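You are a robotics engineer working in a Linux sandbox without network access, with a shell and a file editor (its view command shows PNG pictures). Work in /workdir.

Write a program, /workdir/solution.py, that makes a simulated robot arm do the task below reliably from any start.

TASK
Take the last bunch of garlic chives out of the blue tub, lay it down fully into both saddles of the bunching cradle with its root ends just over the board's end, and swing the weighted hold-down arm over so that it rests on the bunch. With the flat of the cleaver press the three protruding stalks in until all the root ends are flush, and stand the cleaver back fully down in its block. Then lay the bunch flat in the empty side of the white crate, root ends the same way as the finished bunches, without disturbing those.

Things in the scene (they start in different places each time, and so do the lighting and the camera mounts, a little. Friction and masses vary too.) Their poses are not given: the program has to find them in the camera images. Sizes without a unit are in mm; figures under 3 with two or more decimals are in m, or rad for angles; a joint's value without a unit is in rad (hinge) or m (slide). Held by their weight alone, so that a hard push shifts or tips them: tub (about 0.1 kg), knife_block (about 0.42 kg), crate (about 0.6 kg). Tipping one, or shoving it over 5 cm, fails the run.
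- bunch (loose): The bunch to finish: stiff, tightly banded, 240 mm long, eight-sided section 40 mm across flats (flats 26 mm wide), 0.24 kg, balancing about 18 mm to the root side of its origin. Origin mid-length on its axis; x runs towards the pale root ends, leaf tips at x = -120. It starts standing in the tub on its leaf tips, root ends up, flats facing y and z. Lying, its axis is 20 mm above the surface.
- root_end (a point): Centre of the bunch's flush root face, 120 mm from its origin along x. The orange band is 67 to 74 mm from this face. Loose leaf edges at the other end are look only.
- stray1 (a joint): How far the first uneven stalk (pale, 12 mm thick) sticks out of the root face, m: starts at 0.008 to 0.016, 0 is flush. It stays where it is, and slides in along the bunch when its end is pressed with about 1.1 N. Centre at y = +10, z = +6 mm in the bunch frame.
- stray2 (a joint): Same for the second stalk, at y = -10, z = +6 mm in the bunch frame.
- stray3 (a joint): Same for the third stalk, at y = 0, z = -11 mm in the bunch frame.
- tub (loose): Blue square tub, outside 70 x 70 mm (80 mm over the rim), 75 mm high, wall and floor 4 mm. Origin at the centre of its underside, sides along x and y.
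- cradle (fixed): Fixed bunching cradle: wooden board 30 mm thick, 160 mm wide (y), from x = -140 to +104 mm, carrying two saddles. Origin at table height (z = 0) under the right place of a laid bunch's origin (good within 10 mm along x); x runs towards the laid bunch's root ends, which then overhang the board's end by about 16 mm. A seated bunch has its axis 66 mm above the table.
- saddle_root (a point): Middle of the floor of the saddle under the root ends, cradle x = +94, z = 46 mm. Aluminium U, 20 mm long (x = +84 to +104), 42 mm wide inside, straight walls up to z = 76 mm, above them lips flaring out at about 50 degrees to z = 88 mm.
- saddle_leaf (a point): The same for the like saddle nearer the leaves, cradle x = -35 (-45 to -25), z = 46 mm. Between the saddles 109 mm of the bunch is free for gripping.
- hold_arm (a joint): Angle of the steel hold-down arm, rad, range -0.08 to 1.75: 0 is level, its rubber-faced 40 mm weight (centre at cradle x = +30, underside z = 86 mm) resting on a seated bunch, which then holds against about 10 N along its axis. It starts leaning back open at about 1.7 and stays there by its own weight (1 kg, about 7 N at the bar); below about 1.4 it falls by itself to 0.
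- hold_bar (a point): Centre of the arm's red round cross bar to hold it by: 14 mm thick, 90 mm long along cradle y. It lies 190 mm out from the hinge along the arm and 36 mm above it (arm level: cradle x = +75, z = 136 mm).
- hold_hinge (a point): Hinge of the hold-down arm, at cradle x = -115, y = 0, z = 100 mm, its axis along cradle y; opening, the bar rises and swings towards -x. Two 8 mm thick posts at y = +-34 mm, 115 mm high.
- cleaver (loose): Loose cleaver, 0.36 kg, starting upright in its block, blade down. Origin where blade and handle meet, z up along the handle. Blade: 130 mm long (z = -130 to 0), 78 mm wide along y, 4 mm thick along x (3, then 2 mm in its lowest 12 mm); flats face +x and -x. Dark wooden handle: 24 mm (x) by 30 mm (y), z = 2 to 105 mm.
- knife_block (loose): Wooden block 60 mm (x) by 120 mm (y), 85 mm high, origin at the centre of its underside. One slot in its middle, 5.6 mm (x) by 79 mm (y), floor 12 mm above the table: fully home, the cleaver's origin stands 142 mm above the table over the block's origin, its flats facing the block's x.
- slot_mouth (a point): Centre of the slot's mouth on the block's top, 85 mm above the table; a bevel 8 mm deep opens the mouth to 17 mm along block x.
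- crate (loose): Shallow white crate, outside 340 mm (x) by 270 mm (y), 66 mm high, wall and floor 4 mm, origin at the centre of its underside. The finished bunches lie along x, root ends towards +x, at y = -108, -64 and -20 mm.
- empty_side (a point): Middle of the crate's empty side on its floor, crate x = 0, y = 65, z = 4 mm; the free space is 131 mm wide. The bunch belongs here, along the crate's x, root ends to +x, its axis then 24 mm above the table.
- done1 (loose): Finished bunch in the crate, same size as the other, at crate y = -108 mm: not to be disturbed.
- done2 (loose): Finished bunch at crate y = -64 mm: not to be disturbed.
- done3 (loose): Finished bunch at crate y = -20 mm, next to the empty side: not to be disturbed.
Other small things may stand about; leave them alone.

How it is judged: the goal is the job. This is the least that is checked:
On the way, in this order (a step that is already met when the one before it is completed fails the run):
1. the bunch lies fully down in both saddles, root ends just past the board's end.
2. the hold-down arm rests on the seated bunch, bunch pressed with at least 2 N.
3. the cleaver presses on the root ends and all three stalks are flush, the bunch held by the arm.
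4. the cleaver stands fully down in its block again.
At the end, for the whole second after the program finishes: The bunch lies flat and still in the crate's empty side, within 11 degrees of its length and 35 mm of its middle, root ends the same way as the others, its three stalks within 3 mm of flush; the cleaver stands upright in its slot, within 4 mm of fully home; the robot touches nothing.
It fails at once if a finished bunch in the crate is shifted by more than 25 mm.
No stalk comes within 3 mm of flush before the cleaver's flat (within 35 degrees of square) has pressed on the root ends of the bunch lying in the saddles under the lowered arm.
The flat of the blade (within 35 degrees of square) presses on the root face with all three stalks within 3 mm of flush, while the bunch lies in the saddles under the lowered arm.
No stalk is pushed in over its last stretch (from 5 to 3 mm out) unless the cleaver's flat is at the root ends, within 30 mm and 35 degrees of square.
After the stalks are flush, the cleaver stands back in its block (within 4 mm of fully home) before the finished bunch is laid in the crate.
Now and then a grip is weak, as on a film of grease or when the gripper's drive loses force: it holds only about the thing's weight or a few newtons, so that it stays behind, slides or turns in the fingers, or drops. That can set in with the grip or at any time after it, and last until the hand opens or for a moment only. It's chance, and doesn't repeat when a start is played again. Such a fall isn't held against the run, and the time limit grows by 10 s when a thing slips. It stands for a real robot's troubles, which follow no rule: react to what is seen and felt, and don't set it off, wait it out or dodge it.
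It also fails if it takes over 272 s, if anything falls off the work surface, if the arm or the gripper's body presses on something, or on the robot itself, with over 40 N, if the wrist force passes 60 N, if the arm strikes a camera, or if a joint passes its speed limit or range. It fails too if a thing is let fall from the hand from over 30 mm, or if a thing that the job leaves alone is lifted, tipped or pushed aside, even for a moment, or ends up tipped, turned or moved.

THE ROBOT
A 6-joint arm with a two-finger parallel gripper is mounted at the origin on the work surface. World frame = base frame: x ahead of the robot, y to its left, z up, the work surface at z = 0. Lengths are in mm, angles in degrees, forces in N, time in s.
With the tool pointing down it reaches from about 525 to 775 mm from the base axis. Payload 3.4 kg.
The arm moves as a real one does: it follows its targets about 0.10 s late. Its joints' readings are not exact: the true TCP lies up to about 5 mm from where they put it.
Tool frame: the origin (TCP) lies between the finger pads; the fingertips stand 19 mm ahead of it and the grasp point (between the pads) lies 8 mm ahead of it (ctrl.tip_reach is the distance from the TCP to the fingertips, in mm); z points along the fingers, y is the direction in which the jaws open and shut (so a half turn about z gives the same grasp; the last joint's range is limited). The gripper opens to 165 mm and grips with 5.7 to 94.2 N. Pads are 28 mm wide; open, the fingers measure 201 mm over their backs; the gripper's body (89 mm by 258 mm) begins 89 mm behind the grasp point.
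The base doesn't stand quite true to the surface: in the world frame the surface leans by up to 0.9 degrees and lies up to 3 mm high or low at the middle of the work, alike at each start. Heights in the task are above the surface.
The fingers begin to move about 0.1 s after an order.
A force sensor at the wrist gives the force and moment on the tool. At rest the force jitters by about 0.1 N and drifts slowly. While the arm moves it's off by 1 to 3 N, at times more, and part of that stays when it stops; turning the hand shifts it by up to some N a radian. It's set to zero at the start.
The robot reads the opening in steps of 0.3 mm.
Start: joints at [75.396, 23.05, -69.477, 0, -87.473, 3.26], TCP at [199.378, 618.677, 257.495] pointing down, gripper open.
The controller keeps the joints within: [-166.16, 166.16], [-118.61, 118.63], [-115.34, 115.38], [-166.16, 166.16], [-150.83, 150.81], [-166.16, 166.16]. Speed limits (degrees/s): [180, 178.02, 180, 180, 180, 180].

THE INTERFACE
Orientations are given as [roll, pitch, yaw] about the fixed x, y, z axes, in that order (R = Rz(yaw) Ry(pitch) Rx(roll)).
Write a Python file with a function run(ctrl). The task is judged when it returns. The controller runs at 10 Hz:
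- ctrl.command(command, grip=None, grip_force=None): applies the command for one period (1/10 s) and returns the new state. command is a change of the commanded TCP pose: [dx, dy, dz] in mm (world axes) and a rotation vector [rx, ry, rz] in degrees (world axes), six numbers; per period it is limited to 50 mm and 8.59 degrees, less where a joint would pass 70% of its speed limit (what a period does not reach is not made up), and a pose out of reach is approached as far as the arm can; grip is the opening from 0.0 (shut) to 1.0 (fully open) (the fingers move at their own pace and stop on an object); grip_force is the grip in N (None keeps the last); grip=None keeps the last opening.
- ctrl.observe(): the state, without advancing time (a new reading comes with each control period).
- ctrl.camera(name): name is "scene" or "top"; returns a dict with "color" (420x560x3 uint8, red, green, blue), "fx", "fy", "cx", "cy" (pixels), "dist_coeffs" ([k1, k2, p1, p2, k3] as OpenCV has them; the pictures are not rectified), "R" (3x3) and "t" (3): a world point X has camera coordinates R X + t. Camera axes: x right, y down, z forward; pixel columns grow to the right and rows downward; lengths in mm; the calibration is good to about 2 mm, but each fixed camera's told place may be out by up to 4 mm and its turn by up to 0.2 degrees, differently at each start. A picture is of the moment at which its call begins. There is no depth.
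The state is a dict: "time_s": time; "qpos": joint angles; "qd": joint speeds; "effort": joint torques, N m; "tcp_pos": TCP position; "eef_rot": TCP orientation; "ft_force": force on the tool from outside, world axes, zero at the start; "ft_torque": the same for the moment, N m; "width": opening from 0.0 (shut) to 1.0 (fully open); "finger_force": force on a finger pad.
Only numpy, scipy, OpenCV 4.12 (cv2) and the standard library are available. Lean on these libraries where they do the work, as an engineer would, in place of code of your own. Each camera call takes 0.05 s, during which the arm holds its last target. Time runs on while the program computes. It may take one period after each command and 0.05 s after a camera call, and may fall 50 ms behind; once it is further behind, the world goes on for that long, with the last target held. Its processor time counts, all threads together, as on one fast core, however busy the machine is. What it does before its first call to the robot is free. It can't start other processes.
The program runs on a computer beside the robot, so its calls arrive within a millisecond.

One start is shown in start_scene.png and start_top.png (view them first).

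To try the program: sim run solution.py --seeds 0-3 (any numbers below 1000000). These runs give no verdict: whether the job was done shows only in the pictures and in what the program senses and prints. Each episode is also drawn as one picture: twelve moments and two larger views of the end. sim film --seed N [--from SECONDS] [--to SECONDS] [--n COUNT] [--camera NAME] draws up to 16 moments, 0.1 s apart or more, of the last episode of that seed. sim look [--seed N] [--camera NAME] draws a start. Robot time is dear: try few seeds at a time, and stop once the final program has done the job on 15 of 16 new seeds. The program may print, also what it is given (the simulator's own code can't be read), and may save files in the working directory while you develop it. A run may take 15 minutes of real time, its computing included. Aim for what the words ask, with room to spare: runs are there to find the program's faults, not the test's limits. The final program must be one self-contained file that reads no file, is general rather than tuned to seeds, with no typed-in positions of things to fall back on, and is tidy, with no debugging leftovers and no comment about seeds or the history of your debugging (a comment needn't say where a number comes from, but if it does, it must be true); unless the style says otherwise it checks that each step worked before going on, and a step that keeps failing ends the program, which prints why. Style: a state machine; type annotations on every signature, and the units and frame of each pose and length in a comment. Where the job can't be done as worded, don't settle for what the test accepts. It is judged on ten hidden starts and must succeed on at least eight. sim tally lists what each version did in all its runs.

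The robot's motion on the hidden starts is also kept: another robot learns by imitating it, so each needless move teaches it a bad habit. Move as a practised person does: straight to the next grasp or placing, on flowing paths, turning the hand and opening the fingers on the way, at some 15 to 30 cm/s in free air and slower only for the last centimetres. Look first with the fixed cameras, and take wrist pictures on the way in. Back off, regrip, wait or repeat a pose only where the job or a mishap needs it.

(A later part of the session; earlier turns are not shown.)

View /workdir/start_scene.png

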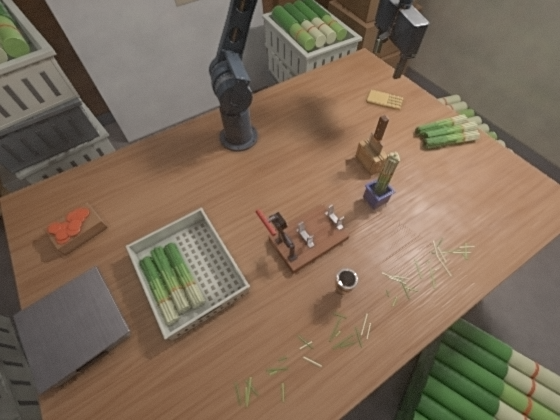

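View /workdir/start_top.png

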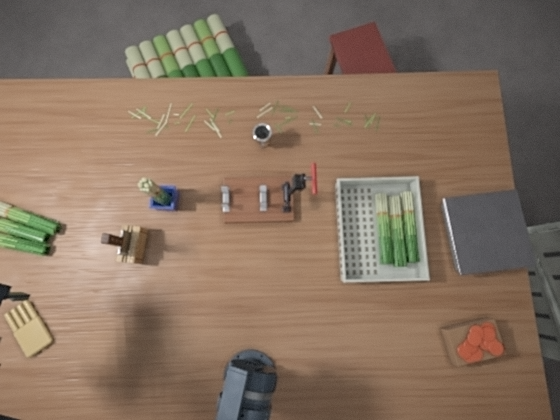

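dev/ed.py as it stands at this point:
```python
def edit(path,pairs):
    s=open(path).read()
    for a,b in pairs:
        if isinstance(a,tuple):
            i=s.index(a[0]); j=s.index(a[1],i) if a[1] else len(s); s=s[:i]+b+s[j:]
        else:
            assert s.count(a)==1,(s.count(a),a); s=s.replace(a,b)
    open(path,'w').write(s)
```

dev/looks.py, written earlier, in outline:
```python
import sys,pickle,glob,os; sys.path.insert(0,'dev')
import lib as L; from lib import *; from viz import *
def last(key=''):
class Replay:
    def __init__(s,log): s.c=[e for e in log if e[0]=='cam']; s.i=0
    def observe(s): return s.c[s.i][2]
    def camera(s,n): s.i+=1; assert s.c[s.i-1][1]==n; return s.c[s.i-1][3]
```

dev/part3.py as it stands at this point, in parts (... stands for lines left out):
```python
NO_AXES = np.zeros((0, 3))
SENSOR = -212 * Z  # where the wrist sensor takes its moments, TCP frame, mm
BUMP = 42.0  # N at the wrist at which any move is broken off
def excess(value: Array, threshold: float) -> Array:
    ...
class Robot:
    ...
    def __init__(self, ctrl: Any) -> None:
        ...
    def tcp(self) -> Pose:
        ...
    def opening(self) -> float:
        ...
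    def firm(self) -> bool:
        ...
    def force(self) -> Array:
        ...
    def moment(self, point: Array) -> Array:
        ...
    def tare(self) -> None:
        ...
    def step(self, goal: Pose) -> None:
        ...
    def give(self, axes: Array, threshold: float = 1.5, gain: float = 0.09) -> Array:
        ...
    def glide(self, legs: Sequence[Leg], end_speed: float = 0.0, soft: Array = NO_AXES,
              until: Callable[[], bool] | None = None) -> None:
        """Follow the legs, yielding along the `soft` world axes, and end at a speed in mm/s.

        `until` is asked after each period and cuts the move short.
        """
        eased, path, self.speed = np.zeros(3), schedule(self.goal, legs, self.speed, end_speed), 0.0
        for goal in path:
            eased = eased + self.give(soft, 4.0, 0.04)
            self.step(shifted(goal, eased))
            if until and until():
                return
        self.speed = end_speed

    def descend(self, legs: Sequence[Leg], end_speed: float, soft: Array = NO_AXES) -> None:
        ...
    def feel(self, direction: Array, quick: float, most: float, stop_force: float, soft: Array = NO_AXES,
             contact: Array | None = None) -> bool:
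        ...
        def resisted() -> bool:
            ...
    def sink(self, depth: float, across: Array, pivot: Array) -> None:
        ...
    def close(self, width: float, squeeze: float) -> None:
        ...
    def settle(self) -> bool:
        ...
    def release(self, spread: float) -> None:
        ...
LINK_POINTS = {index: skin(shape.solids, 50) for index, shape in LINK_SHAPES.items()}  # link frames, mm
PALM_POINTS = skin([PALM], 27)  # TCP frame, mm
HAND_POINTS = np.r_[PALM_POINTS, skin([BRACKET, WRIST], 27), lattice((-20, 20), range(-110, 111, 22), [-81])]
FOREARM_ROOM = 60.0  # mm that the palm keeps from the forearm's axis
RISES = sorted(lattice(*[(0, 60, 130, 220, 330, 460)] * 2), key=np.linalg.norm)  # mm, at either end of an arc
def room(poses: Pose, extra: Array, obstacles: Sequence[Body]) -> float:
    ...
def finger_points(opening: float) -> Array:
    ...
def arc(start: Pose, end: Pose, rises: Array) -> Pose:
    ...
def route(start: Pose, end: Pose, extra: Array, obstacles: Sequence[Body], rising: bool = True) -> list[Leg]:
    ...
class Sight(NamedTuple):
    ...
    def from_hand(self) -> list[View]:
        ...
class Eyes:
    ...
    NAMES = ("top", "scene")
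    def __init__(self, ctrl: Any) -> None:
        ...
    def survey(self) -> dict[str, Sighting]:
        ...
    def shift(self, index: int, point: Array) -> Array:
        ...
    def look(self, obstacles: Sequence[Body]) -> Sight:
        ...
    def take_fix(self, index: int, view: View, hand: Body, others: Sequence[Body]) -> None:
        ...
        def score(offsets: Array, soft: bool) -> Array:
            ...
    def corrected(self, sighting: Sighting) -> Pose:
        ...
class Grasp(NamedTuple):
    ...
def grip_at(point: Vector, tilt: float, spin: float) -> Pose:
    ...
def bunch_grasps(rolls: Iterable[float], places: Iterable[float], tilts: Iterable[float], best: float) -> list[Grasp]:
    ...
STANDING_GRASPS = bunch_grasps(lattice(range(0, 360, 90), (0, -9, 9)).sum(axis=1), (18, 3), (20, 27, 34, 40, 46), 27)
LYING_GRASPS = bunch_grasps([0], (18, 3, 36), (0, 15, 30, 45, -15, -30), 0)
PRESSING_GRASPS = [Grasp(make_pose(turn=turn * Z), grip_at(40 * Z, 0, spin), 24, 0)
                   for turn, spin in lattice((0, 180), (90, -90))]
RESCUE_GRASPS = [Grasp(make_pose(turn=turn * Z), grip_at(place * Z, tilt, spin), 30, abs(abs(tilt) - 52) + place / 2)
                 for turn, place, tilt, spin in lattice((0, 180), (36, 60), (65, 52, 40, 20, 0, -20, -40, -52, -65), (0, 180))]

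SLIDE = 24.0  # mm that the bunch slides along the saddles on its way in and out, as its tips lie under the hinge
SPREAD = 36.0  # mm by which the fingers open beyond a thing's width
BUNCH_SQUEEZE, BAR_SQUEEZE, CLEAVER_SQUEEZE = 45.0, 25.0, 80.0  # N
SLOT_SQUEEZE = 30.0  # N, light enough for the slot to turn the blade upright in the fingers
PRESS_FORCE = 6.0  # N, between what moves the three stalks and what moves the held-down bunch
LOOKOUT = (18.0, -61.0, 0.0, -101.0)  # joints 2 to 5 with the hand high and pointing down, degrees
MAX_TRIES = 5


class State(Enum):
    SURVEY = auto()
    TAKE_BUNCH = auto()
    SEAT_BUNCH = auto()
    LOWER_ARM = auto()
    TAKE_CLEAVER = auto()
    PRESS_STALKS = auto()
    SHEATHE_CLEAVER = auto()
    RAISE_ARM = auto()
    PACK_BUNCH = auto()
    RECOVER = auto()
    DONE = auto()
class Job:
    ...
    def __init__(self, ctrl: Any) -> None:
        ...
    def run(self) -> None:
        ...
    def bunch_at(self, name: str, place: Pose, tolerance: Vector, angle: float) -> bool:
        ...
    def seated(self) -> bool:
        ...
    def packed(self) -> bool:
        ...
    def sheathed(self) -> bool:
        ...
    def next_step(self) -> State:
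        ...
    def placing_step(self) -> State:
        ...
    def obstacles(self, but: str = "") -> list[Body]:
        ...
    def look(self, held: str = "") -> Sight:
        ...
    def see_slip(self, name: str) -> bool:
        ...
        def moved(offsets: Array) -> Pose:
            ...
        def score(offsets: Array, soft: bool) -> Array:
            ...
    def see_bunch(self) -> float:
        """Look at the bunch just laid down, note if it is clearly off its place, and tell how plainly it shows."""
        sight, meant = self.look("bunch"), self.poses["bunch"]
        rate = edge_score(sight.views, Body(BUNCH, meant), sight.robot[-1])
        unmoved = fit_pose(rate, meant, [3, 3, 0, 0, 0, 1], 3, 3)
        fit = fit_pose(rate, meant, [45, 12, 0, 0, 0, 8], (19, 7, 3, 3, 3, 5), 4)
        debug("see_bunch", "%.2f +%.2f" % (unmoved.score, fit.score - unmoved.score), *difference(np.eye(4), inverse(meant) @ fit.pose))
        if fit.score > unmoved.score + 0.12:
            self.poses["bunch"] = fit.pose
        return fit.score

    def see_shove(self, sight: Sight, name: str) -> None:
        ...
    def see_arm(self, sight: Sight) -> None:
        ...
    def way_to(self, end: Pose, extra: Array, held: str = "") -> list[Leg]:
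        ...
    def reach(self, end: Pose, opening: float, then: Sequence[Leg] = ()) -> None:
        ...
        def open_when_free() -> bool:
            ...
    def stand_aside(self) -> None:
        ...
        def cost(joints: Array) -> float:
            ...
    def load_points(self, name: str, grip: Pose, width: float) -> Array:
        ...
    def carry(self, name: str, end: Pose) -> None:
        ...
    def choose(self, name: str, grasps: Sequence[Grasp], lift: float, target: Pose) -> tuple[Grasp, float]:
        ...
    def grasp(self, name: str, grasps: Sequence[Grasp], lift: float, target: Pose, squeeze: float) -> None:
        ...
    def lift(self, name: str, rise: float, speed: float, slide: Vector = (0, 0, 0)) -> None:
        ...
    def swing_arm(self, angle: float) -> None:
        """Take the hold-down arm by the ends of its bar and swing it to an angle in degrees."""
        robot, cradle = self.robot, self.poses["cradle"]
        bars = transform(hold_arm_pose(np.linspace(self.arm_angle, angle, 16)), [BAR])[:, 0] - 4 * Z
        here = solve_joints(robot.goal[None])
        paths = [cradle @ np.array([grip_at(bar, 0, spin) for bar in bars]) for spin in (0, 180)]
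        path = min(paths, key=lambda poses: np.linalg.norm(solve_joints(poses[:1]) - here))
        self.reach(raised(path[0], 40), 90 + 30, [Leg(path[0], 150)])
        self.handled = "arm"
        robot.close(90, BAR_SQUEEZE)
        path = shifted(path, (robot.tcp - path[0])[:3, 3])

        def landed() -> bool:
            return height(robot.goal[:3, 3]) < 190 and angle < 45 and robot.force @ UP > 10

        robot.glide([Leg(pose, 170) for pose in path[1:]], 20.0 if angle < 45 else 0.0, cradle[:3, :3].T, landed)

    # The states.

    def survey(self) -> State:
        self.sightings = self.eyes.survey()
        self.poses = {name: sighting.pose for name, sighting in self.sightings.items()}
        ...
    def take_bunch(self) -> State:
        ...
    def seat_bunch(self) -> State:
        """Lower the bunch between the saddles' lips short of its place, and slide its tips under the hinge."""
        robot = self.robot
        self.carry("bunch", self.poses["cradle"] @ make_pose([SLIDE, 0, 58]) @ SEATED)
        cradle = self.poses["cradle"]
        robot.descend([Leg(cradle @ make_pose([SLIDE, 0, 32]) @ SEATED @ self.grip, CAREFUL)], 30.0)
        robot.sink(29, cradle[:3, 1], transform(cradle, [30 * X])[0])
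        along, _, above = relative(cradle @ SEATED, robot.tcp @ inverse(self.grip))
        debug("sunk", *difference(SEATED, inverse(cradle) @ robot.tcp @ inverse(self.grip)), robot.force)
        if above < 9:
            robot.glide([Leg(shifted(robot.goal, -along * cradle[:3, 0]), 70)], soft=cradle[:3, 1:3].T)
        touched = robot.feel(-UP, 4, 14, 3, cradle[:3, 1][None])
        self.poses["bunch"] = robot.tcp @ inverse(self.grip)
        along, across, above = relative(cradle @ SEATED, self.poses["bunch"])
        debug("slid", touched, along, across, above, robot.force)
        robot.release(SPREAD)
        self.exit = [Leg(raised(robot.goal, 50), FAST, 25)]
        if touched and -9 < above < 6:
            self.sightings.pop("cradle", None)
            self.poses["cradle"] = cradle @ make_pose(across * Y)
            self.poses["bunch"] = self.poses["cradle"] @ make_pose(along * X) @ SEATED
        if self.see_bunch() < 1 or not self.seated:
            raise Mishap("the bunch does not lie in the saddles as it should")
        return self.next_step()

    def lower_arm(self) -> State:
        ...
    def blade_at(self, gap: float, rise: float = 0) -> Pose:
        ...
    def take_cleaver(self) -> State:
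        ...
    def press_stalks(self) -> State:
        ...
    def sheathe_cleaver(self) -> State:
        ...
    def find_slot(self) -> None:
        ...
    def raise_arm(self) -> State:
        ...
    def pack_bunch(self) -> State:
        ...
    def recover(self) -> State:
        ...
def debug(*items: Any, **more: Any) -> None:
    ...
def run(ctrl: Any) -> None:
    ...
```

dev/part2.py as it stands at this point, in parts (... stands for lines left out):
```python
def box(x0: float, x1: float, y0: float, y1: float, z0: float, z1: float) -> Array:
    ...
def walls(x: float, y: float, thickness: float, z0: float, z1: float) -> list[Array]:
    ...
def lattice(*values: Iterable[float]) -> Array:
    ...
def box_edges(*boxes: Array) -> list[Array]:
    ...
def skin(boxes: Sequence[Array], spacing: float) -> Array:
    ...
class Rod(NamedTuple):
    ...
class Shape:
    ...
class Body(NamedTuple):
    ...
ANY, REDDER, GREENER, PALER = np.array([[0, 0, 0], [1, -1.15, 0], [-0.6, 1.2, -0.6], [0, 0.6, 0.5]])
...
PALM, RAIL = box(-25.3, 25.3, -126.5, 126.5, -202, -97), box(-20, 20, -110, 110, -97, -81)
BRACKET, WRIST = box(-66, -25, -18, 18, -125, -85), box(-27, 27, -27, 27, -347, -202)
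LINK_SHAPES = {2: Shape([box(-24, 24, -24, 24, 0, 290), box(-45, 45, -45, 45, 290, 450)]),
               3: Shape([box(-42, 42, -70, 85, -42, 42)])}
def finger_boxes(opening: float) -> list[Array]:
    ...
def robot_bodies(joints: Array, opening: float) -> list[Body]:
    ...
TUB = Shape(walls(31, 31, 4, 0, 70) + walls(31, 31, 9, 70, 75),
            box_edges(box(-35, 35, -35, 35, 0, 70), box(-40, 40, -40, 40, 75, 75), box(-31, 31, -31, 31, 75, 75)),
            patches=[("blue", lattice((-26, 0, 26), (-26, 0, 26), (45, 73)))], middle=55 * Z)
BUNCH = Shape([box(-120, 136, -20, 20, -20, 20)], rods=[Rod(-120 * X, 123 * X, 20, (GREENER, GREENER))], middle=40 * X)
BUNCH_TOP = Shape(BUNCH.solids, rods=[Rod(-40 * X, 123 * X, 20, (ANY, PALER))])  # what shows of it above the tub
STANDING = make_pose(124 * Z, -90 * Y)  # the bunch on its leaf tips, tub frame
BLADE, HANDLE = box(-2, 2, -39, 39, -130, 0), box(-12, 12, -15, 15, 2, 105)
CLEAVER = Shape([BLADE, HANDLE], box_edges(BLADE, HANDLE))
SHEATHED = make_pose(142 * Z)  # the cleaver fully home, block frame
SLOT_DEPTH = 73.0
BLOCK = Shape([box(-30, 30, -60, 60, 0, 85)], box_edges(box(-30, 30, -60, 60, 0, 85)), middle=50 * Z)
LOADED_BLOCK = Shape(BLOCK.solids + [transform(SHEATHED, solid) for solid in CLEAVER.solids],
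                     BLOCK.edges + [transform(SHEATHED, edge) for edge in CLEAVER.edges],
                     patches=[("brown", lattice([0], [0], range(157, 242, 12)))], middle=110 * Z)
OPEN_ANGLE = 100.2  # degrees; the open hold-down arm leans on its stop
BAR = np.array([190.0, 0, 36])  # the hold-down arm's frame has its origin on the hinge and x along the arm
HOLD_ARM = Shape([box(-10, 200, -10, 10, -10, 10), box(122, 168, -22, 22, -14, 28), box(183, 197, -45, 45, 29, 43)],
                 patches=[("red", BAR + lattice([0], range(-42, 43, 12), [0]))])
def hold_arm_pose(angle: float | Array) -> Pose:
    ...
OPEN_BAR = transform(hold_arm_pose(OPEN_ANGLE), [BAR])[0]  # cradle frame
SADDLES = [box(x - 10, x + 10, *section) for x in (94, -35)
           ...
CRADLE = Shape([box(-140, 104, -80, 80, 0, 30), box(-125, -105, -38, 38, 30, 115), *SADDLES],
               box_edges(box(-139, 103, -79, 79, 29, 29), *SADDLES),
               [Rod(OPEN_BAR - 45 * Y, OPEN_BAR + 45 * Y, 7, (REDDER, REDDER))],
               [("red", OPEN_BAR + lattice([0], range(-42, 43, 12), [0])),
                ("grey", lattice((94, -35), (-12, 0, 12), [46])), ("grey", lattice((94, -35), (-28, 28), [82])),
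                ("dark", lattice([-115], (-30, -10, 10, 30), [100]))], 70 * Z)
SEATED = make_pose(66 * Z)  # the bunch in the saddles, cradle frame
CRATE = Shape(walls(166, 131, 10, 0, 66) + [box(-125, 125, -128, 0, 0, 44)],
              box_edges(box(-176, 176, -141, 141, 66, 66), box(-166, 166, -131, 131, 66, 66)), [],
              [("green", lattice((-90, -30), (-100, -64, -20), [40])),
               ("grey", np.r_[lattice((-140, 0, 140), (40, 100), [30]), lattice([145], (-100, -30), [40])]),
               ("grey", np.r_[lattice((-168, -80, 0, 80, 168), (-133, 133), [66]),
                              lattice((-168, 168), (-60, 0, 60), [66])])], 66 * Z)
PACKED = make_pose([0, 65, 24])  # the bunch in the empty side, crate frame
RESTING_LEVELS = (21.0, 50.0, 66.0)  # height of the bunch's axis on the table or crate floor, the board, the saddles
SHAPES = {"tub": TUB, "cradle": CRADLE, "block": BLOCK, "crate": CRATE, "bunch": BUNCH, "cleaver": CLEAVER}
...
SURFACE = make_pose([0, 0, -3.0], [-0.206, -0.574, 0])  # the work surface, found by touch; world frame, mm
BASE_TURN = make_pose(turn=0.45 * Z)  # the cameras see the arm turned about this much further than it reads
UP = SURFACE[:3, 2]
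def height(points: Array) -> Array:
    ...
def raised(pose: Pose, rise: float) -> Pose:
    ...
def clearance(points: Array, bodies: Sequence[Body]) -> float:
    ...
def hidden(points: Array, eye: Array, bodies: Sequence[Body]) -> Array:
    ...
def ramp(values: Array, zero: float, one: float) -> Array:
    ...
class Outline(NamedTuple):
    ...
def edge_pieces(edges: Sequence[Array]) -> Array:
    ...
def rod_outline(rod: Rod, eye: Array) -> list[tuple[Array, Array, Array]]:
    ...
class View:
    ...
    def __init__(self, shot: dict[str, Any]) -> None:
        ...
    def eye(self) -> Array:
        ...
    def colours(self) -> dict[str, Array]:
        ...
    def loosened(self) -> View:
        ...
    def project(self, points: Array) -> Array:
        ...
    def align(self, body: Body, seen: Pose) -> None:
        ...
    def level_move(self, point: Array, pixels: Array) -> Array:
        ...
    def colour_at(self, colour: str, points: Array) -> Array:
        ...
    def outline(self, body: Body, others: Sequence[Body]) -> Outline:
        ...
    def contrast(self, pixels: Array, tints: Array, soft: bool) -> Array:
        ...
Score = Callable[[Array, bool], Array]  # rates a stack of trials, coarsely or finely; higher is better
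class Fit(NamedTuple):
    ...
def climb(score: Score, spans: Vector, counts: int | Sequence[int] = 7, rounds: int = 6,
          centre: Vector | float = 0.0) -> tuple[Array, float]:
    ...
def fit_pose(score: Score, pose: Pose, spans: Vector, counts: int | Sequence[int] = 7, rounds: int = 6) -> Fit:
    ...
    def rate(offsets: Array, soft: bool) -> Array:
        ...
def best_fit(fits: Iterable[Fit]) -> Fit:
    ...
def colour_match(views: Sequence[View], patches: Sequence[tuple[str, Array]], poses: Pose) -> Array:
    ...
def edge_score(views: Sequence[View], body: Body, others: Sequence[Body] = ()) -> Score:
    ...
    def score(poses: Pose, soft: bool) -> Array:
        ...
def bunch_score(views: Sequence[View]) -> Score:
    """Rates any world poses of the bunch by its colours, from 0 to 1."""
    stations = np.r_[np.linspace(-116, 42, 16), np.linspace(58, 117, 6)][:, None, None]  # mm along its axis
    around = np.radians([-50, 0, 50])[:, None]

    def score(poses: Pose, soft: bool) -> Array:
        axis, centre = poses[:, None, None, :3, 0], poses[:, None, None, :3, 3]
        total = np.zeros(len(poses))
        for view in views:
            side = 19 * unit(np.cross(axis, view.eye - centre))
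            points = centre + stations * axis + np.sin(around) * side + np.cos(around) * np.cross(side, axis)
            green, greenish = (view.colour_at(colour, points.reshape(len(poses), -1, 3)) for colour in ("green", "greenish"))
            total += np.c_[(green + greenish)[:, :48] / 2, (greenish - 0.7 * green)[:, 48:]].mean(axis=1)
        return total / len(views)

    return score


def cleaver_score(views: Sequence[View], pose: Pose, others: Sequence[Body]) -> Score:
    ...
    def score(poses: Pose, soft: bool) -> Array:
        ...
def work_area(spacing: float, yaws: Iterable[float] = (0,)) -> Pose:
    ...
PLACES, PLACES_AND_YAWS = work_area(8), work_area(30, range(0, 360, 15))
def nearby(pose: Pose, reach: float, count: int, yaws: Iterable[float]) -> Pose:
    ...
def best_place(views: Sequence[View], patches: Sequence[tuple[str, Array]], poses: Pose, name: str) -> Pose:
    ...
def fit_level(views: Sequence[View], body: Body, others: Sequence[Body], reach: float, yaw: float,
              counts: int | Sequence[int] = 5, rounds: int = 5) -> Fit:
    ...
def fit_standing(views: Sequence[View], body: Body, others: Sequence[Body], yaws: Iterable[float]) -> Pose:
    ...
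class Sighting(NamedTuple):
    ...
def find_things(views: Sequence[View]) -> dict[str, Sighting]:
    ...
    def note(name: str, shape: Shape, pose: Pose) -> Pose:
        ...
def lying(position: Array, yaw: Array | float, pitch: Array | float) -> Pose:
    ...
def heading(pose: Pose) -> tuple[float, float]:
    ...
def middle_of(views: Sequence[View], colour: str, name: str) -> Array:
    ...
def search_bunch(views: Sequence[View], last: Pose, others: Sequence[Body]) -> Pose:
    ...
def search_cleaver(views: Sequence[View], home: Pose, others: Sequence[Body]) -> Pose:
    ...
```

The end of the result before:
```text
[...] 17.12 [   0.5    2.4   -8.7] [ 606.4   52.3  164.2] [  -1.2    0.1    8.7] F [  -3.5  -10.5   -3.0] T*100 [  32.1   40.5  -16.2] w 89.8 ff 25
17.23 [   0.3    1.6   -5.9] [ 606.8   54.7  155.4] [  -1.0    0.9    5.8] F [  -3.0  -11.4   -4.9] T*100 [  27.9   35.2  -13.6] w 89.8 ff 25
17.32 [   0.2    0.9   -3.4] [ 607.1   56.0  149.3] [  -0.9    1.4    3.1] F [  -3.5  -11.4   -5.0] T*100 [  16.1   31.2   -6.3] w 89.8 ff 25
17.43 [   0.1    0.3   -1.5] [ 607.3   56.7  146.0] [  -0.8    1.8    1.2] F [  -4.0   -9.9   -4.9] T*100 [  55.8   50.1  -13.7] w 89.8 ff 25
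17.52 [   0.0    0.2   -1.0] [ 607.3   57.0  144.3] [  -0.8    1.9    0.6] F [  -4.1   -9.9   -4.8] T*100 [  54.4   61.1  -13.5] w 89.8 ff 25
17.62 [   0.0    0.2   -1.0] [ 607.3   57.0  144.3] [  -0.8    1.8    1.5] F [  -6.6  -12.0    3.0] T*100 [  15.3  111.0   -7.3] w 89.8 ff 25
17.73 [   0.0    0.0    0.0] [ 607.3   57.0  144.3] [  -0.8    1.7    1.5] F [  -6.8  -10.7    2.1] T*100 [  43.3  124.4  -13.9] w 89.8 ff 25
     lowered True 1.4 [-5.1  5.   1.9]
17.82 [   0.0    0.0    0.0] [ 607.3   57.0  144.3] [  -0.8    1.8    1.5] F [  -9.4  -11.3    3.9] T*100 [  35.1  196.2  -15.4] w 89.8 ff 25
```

```bash
cd /workdir; python3 - <<'E'
import sys; sys.path.insert(0,'dev')
from ed import edit
edit('dev/part3.py',[
('eased = eased + self.give(soft, 4.0, 0.04)','eased = 0.8 * eased + self.give(soft, 3.0, 0.045)'),
('''        robot.glide([Leg(pose, 170) for pose in path[1:]], 20.0 if angle < 45 else 0.0, cradle[:3, :3].T, landed)
''','''        legs = [Leg(pose, min(45 * count, 135)) for count, pose in enumerate(path[1:], 1)]
        robot.glide(legs, 20.0 if angle < 45 else 0.0, cradle[:3, :3].T, landed)
'''),
('45.0, 25.0, 80.0','45.0, 18.0, 80.0'),
('robot.sink(29,','robot.sink(27,'),
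('if above < 9:','if above < 11:'),
('-along * cradle[:3, 0]), 70)]','-along * cradle[:3, 0]), 55)]'),
('touched = robot.feel(-UP, 4, 14, 3,','touched = robot.feel(-UP, 5, 16, 3,'),
('rate = edge_score(sight.views, Body(BUNCH, meant), sight.robot[-1])','rate = edge_score(sight.views, Body(BUNCH, meant), sight.robot[-1] + self.obstacles("bunch"))'),
])
E
cat dev/core.py dev/part2.py dev/part3.py > dev/lib.py
cat > dev/ev4.py <<'E'
import sys; sys.path.insert(0,'dev')
from looks import *
ims=[]
for key in ('94673','89370','110079','114053'):
    for t,sight,held,eyes,S in replay(last(key)):
        if held or not(11<t<13 or t>46): continue
        P={n:eyes.corrected(s) for n,s in S.items()}
        meant=P['cradle']@SEATED if t<20 else P['crate']@PACKED
        for v in sight.views: v.colours
        others=sight.robot[-1]+[Body(SHAPES[n],P[n]) for n in ('cradle','crate')]+[Body(HOLD_ARM,P['cradle']@hold_arm_pose(OPEN_ANGLE))]
        line='%s %.0f'%(key,t)
        for off in (0,15,-15,30):
            m=meant@make_pose(off*X); rate=edge_score(sight.views,Body(BUNCH,m),others)
            un=fit_pose(rate,m,[3,3,0,0,0,1],3,3); fit=fit_pose(rate,m,[45,12,0,0,0,8],(19,7,3,3,3,5),4)
            line+=' | %.2f +%.2f %s'%(un.score,fit.score-un.score,relative(meant,fit.pose)[:2])
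        print(line)
        for v in sight.views: ims.append(draw(L,v,[Body(BUNCH,meant)],meant[:3,3],50,3.5,others))
sheet(ims,4)
E
python3 dev/ev4.py
```

View /workdir/pics/za.png

```text
94673 13 | 2.22 +-0.00 [-4.2  1. ] | 2.26 +0.00 [11.9  1.6] | 2.07 +-0.00 [-15.1   1.2] | 2.28 +0.03 [16.9  0.9]
94673 52 | 0.65 +-0.04 [-20.8 -14.5] | 0.63 +-0.01 [-13.5 -12.9] | 0.76 +0.07 [-0.8 -1. ] | 0.63 +-0.00 [  3.1 -11. ]
89370 12 | 2.11 +0.00 [-5.   0.4] | 2.14 +-0.00 [10.4  0.9] | 1.94 +0.00 [-14.5   0. ] | 2.21 +0.01 [20.7  1.5]
89370 48 | 0.82 +0.03 [-19.3   7.5] | 0.77 +0.07 [-2.6  8. ] | 1.12 +0.07 [-2.7  5.5] | 0.76 +0.08 [7.7 8. ]
110079 12 | 2.16 +-0.00 [-5.7 -2.8] | 2.18 +-0.00 [13.9 -3.4] | 1.99 +0.00 [-16.2  -3. ] | 2.19 +0.01 [20.  -3.5]
110079 48 | 0.66 +0.02 [-20.    3.1] | 0.61 +0.09 [-3.4  1.5] | 0.64 +0.05 [-30.5   4. ] | 0.61 +0.07 [4.2 1. ]
114053 13 | 2.07 +0.00 [-7.4 -5.5] | 2.08 +-0.00 [10.5 -5.9] | 1.90 +0.00 [-19.3  -4.6] | 2.03 +0.08 [13.5 -6.5]
114053 47 | 0.63 +0.05 [-27.    1.6] | 0.59 +0.09 [-12.    2.5] | 0.62 +0.06 [-42.4   0.6] | 0.62 +0.07 [-5.4  2.5]
```

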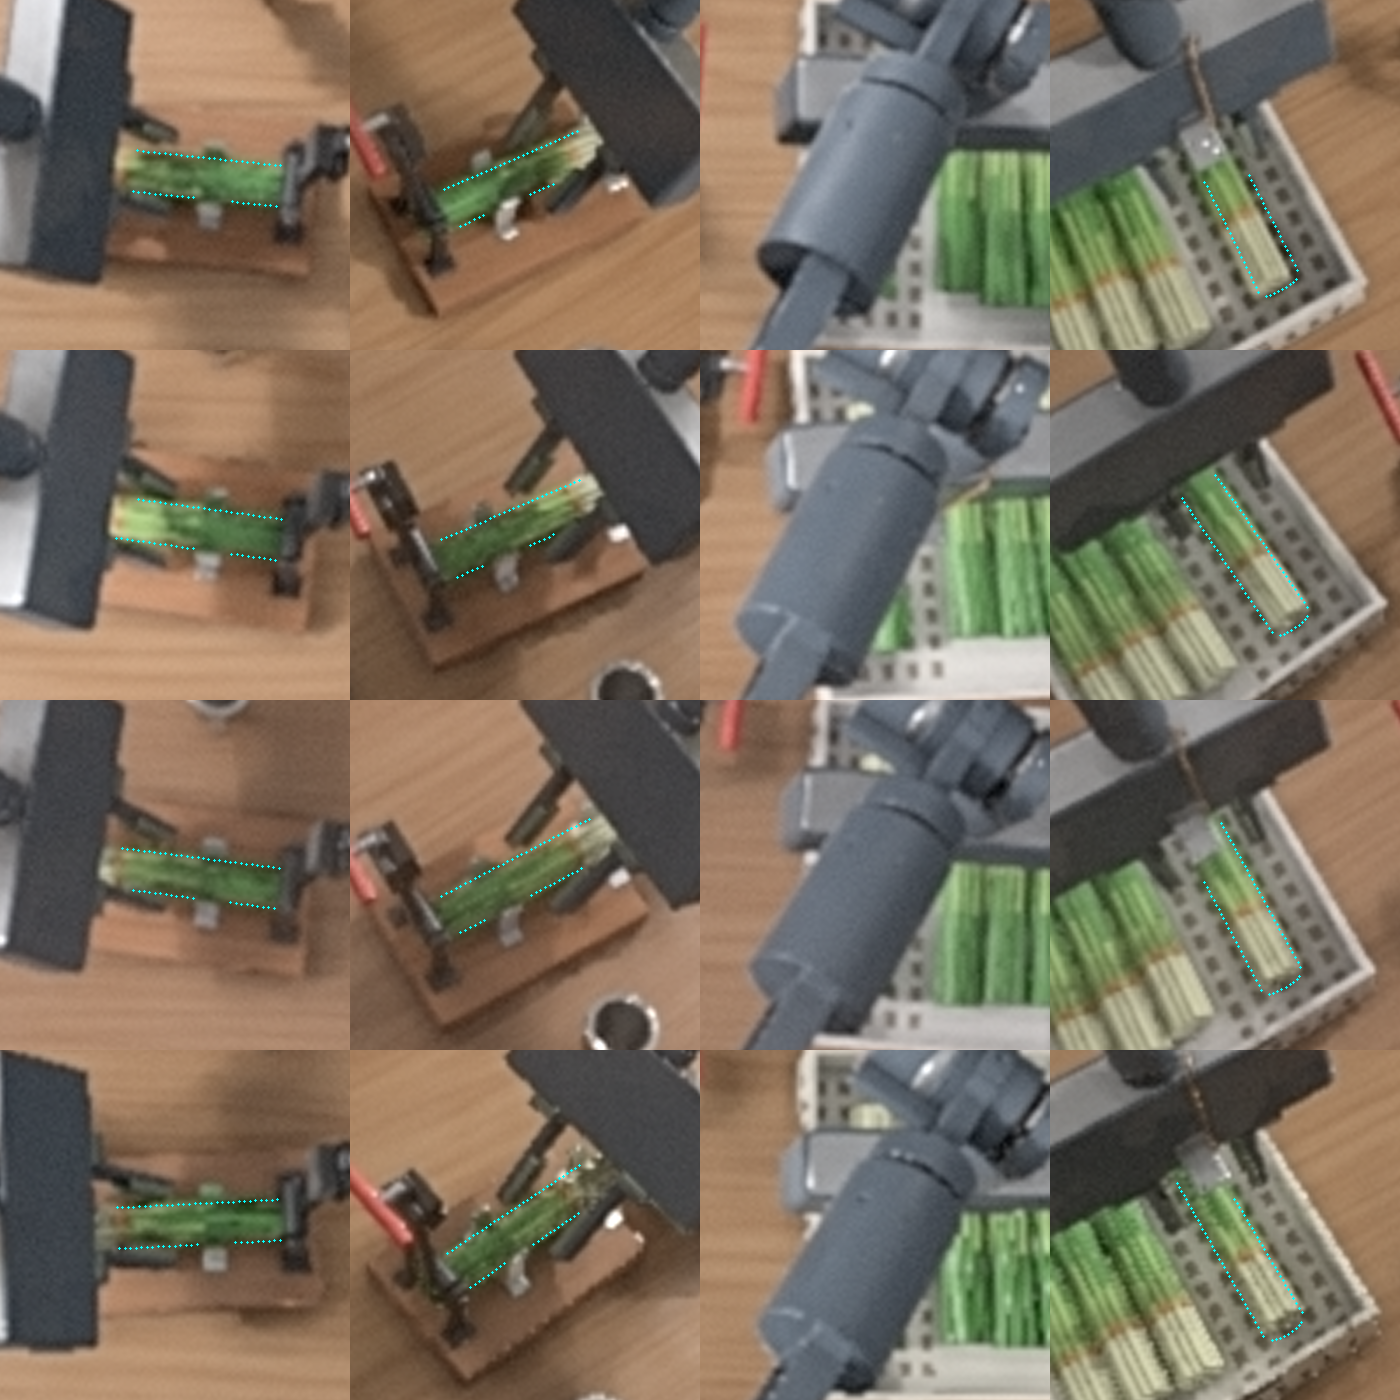

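```bash
cd /workdir; cat > dev/ev4.py <<'E'
import sys; sys.path.insert(0,'dev')
from looks import *
ims=[]; G=GREENER
V=[Shape(BUNCH.solids,rods=r) for r in ([Rod(-120*X,123*X,20,(G,G))],[Rod(-120*X,122*X,20,(G,G+.5*PALER))])]
for f in sorted(glob.glob('data/run_*_223[2-7]*.pkl')):
    log=pickle.load(open(f,'rb'))
    if sum(e[0]=='cam' for e in log)<12: continue
    for t,sight,held,eyes,S in replay(log):
        if t>17: break
        if t<14: continue
        P={n:eyes.corrected(s) for n,s in S.items()}
        meant=P['cradle']@SEATED
        others=sight.robot[-1]+[Body(SHAPES[n],P[n]) for n in ('cradle','crate')]+[Body(HOLD_ARM,P['cradle']@hold_arm_pose(OPEN_ANGLE))]
        line='%s %.0f'%(f[9:15],t)
        for sh in V:
          for off in (0,12,-12,-24):
            m=meant@make_pose(off*X); rate=edge_score(sight.views,Body(sh,m),others)
            un=fit_pose(rate,m,[3,3,0,0,0,1],3,3); fit=fit_pose(rate,m,[36,3,0,0,0,1],(25,3,3,3,3,3),4)
            line+=' | %.1f +%.2f %3.0f'%(un.score,fit.score-un.score,relative(meant,fit.pose)[0])
          line+=' |'
        print(line)
        for v in sight.views: ims.append(draw(L,v,[Body(BUNCH,meant)],meant[:3,3]+50*meant[:3,0],36,3.5,others))
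sheet(ims,6)
E
python3 dev/ev4.py
```

View /workdir/pics/za.png

```text
100120 15 | 1.6 +0.03 -22 | 1.7 +-0.00   5 | 1.6 +0.05 -30 | 1.5 +0.05 -46 | | 1.7 +0.03  11 | 1.9 +0.00  11 | 1.7 +0.08 -23 | 1.6 +0.00 -23 |
102396 15 | 2.0 +0.01  -8 | 2.1 +0.01   3 | 1.9 +0.06 -29 | 1.9 +0.01 -53 | | 2.2 +0.00   8 | 2.3 +0.00   8 | 2.1 +0.03 -21 | 2.0 +0.00 -21 |
110079 16 | 1.9 +0.01 -17 | 1.9 +0.01   1 | 1.8 +0.08 -39 | 1.8 +0.06 -50 | | 2.0 +-0.01  10 | 2.1 +0.00  10 | 1.8 +0.09  12 | 1.8 +0.06  12 |
64903_ 16 | 1.7 +0.13 -29 | 1.8 +0.06 -15 | 1.7 +0.10 -38 | 1.7 +0.07 -49 | | 1.9 +0.05 -40 | 2.1 +0.00  12 | 1.8 +0.08 -40 | 1.8 +0.13 -42 |
68751_ 15 | 1.4 +0.07 -23 | 1.4 +0.00  -6 | 1.2 +0.02   3 | 1.1 +0.10 -64 | | 1.6 +0.04  10 | 1.7 +0.00  10 | 1.4 +0.20   5 | 1.3 +0.12   5 |
71759_ 16 | 1.6 +0.05 -30 | 1.6 +0.10 -15 | 1.5 +0.05 -38 | 1.4 +0.15 -56 | | 1.8 +0.00   1 | 1.8 +0.02  -2 | 1.5 +0.15 -24 | 1.5 +0.05 -52 |
75381_ 15 | 1.9 +0.01 -12 | 1.8 +0.03 -10 | 1.8 +0.04 -36 | 1.7 +0.16 -51 | | 2.0 +0.00  -1 | 2.0 +0.03  -0 | 1.8 +0.09 -23 | 1.7 +0.10 -52 |
78686_ 16 | 1.8 +0.06 -24 | 1.8 +0.04 -10 | 1.7 +0.11 -35 | 1.6 +0.12 -53 | | 2.0 +0.01   8 | 2.1 +0.00   8 | 1.8 +0.09 -24 | 1.7 +0.05 -45 |
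81043_ 14 | 1.7 +0.03 -27 | 1.7 +0.01   1 | 1.6 +0.08 -38 | 1.5 +0.16 -64 | | 1.9 +0.00   5 | 2.0 +0.00   6 | 1.7 +0.10 -25 | 1.6 +0.01 -54 |
83227_ 15 | 1.9 +-0.01 -21 | 1.9 +0.02  -3 | 1.8 +0.04 -30 | 1.7 +0.07 -44 | | 2.0 +0.01   7 | 2.1 +0.01   7 | 1.8 +0.14 -27 | 1.8 +0.06 -50 |
```

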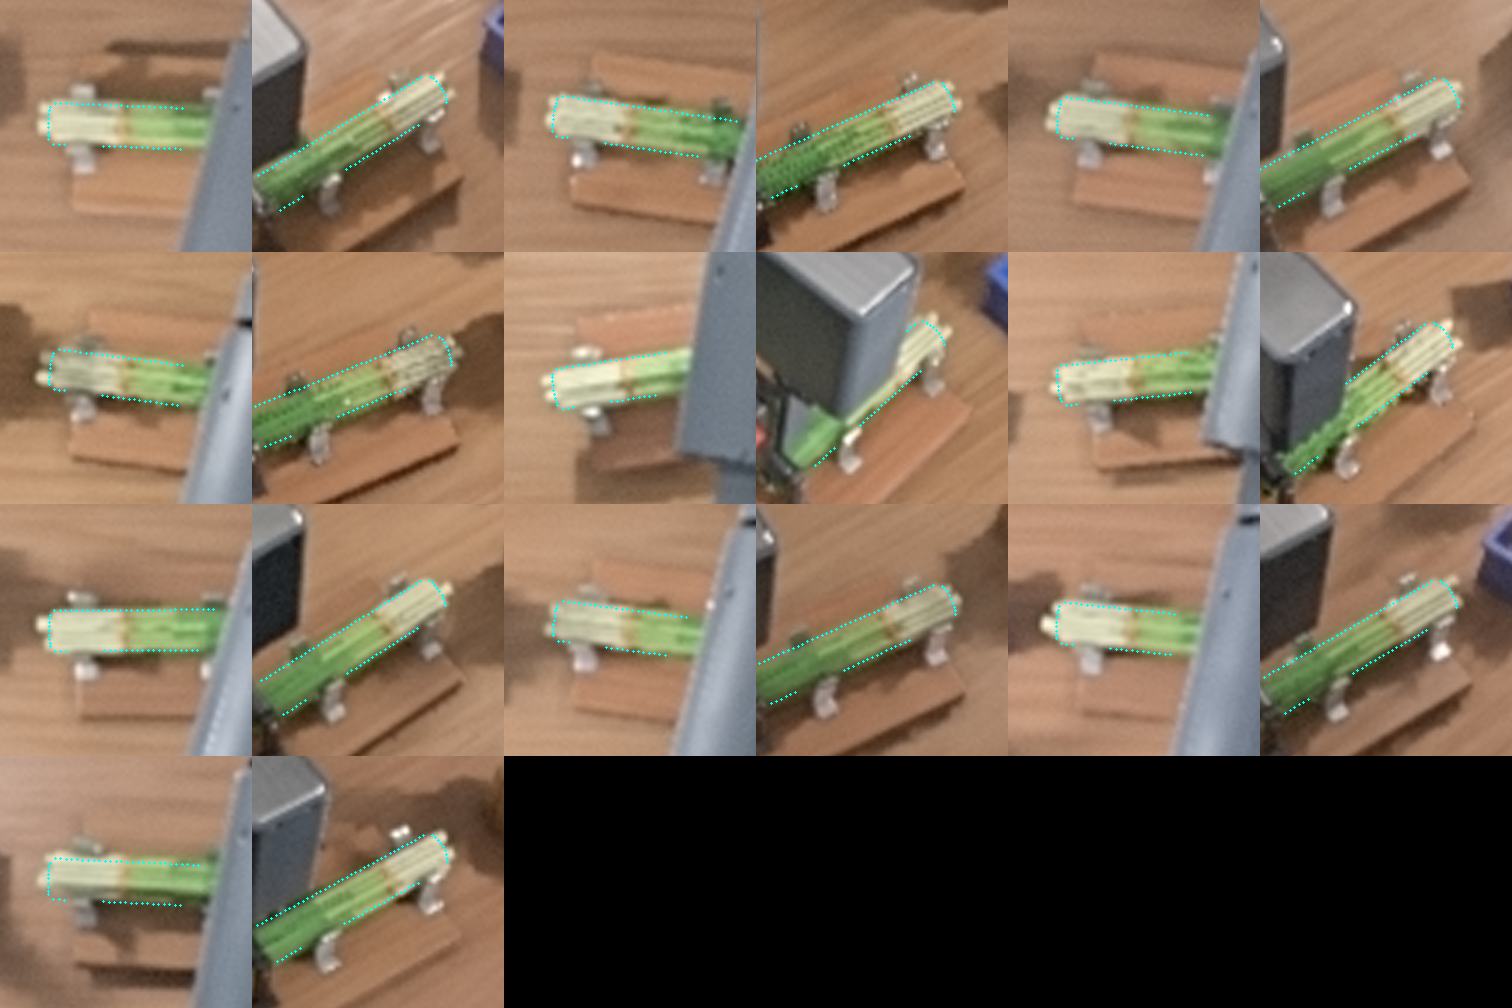

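```bash
cd /workdir; cat > dev/ev5.py <<'E'
import sys; sys.path.insert(0,'dev')
from looks import *
np.set_printoptions(precision=0,suppress=True,linewidth=250,formatter={'float':'{:3.0f}'.format})
def band(view,pose,xs,k):
    axis=pose[:3,0]; side=19*unit(np.cross(axis,view.eye-pose[:3,3])); a=np.radians([-40,-20,0,20,40])[:,None]
    p=pose[:3,3]+xs[:,None,None]*axis+np.sin(a)*side+np.cos(a)*np.cross(side,axis)
    m=view.greenness if k==0 else (16*np.sqrt(view.rgb))@np.array([-.3,1,0],np.float32)
    return cv2.remap(m,view.project(p).astype(np.float32),None,cv2.INTER_CUBIC).mean(1)
for f in sorted(glob.glob('data/run_*_223[2-7]*.pkl')):
    log=pickle.load(open(f,'rb'))
    if sum(e[0]=='cam' for e in log)<12: continue
    for t,sight,held,eyes,S in replay(log):
        if t>17: break
        if t<14: continue
        meant=eyes.corrected(S['cradle'])@SEATED; xs=np.arange(-40,41,1.)+49.5
        for v in sight.views:
            d=np.minimum(band(v,meant,xs-9,0),band(v,meant,xs+9,0))-band(v,meant,xs,0)
            print(f[9:14],band(v,meant,xs[::4],0),'peak %3.0f %.1f  other %.1f'%(xs[d.argmax()]-49.5,d.max(),d[abs(np.arange(81)-d.argmax())>8].max()))
E
python3 dev/ev5.py
```

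```text
10012 [ 33  32  32  32  31  31  30  28  24  19  14  11  10  10  10  10   9  10   9  10  10] peak  26 0.1  other -0.0
10012 [ 29  29  29  28  28  28  27  26  23  20  16  12   9   8   8   9   9   9   9   9   8] peak  15 0.4  other -0.0
10239 [ 33  33  33  33  33  33  31  28  23  17  11   9   9   9   9   9   9  10   9  10   9] peak   5 0.6  other 0.2
10239 [ 37  36  35  34  34  34  33  32  30  26  21  16  13  11  10  10  10  10  10  10  10] peak -29 0.6  other 0.3
11007 [ 35  34  33  32  32  32  31  29  25  20  16  12  10  10  10   9   9   9   9   9   9] peak  31 0.2  other -0.2
11007 [ 34  33  33  32  31  31  30  29  26  22  18  13  11  10  10  10   9  10  10   9   9] peak  25 0.1  other 0.1
64903 [ 36  36  35  35  35  34  32  29  25  20  16  13  12  11  10  10  10  10  10  10  10] peak  24 0.3  other -0.2
64903 [ 33  32  32  32  33  32  32  30  27  24  19  13  10   9   9   8   9   9   9   9   9] peak -31 0.5  other 0.5
68751 [ 31  30  29  29  29  29  28  27  23  17  13  11  10  10  10  10  10   9   8   8   8] peak  13 0.2  other 0.1
68751 [  9   9   9   9   9   8   8   8   8   7   6   5   4   4   4   5   6   7   7   8   9] peak  11 1.4  other -0.1
71759 [ 35  35  34  34  34  33  32  28  23  18  14  12  11  11  11  11  10  10  10  10   9] peak  25 -0.0  other -0.1
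71759 [ 38  35  35  35  34  34  33  32  29  25  21  15  11  10  10  10  10  10  10   9  10] peak  14 0.3  other 0.2
75381 [ 36  36  35  35  34  34  34  31  27  21  16  13  12  11  11  11  11  11  11  11  11] peak  21 0.3  other 0.0
75381 [ 36  35  36  35  35  35  34  33  29  25  21  15  13  12  11  11  11  11  11  11  11] peak  39 0.2  other -0.1
78686 [ 35  35  35  35  35  34  33  29  25  19  14  11  10  10  10  10  10  10  10  10  10] peak  36 0.1  other 0.1
78686 [ 31  30  31  31  31  31  29  27  24  20  15  11  10  10  10   9   9   9   9   9   9] peak -38 0.7  other 0.1
81043 [ 34  33  33  33  33  33  32  29  25  20  14  11  11  10  10  10   9   9   9   9   9] peak  27 0.1  other 0.1
81043 [ 33  32  32  31  31  31  30  28  25  21  16  12  10   9   9  10   9   9  10  10   9] peak  12 0.4  other 0.2
83227 [ 34  34  33  34  34  33  32  30  26  20  15  12  11  10  11  11  10  10  10  10  10] peak -33 0.5  other 0.5
83227 [ 36  35  34  33  33  33  33  31  28  24  19  15  12  10  10  10  10  10  10  10   9] peak  23 0.2  other 0.0
```

```bash
cd /workdir; python3 - <<'E'
import sys; sys.path.insert(0,'dev')
from ed import edit
edit('dev/part2.py',[('np.r_[np.linspace(-116, 42, 16), np.linspace(58, 117, 6)][:, None, None]','np.arange(-116, 125, 8)[:, None, None]'),
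('''            total += np.c_[(green + greenish)[:, :48] / 2, (greenish - 0.7 * green)[:, 48:]].mean(axis=1)
''','''            total += np.where(leafy, (green + greenish) / 2, greenish - 0.7 * green).mean(axis=1)
'''),
('''    around = np.radians([-50, 0, 50])[:, None]
''','''    around, leafy = np.radians([-50, 0, 50])[:, None], np.repeat(stations < 48, 3)
''')])
E
cat dev/core.py dev/part2.py dev/part3.py > dev/lib.py
cat > dev/ev5.py <<'E'
import sys; sys.path.insert(0,'dev')
from looks import *
for f in sorted(glob.glob('data/run_*_223[2-7]*.pkl')):
    log=pickle.load(open(f,'rb'))
    if sum(e[0]=='cam' for e in log)<12: continue
    line=f[9:14]
    for t,sight,held,eyes,S in replay(log):
        if not(14<t<17 or 41<t<45 and sight.robot[0][-1].shape.solids[-1][0,1]<-45 or t>50.0 and sight.robot[0][-1].shape.solids[-1][0,1]<-45): continue
        meant=eyes.corrected(S['cradle'])@SEATED if t<48 else eyes.corrected(S['crate'])@PACKED; rate=bunch_score(sight.views)
        fit=fit_pose(rate,meant,[45,4,0,0,0,0],(19,3,3,3,3,3),4); r=[rate((meant@make_pose(d*X))[None],0)[0] for d in (-12,0,12)]
        line+=' | t%.0f %.2f %s %s'%(t,fit.score,relative(meant,fit.pose)[:2],np.round(100*(fit.score-np.array(r))))
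    print(line)
E
python3 dev/ev5.py
```

```text
10012 | t15 0.70 [ 1.6 -1.2] [5. 0. 2.] | t44 0.51 [-9.3 -1. ] [0. 0. 1.] | t53 0.33 [0.5 5. ] [2. 0. 1.]
10239 | t15 0.78 [ 2.6 -1.3] [6. 0. 1.] | t44 0.53 [-10.  -1.] [0. 1. 1.] | t52 0.32 [-2.6  7.1] [3. 1. 2.]
11007 | t16 0.74 [ 2.6 -2.1] [6. 1. 2.]
64903 | t16 0.73 [ 3.5 -3.4] [7. 1. 2.] | t44 0.56 [-8.8  2.5] [0. 1. 2.] | t52 0.36 [-5.5 -3.6] [2. 2. 5.]
68751 | t15 0.55 [ 1.9 -1.5] [5. 0. 1.] | t54 0.33 [-3.  -9.6] [3. 3. 4.]
71759 | t16 0.67 [ 0.8 -5.2] [6. 2. 3.] | t44 0.54 [-10.1  -1.6] [0. 0. 1.] | t52 0.45 [-4.3 -4. ] [2. 1. 4.]
75381 | t15 0.79 [5. 0.] [7. 1. 1.] | t42 0.56 [-7.7  1.2] [1. 0. 2.] | t50 0.31 [-1.9  7.1] [4. 3. 4.]
78686 | t16 0.70 [ 0.  -1.9] [5. 1. 2.] | t44 0.55 [-10.5   0.6] [0. 1. 2.] | t52 0.34 [-7.7 -0.4] [1. 1. 3.]
81043 | t14 0.68 [ 1.9 -0.6] [5. 0. 2.] | t43 0.55 [-3.8 -0. ] [0. 0. 1.] | t52 0.39 [-5.8 -3.4] [1. 2. 4.]
83227 | t15 0.75 [ 3.2 -3. ] [7. 1. 2.] | t43 0.59 [-5.  -3.1] [1. 1. 2.] | t52 0.38 [-5.  -1.5] [1. 1. 3.]
```

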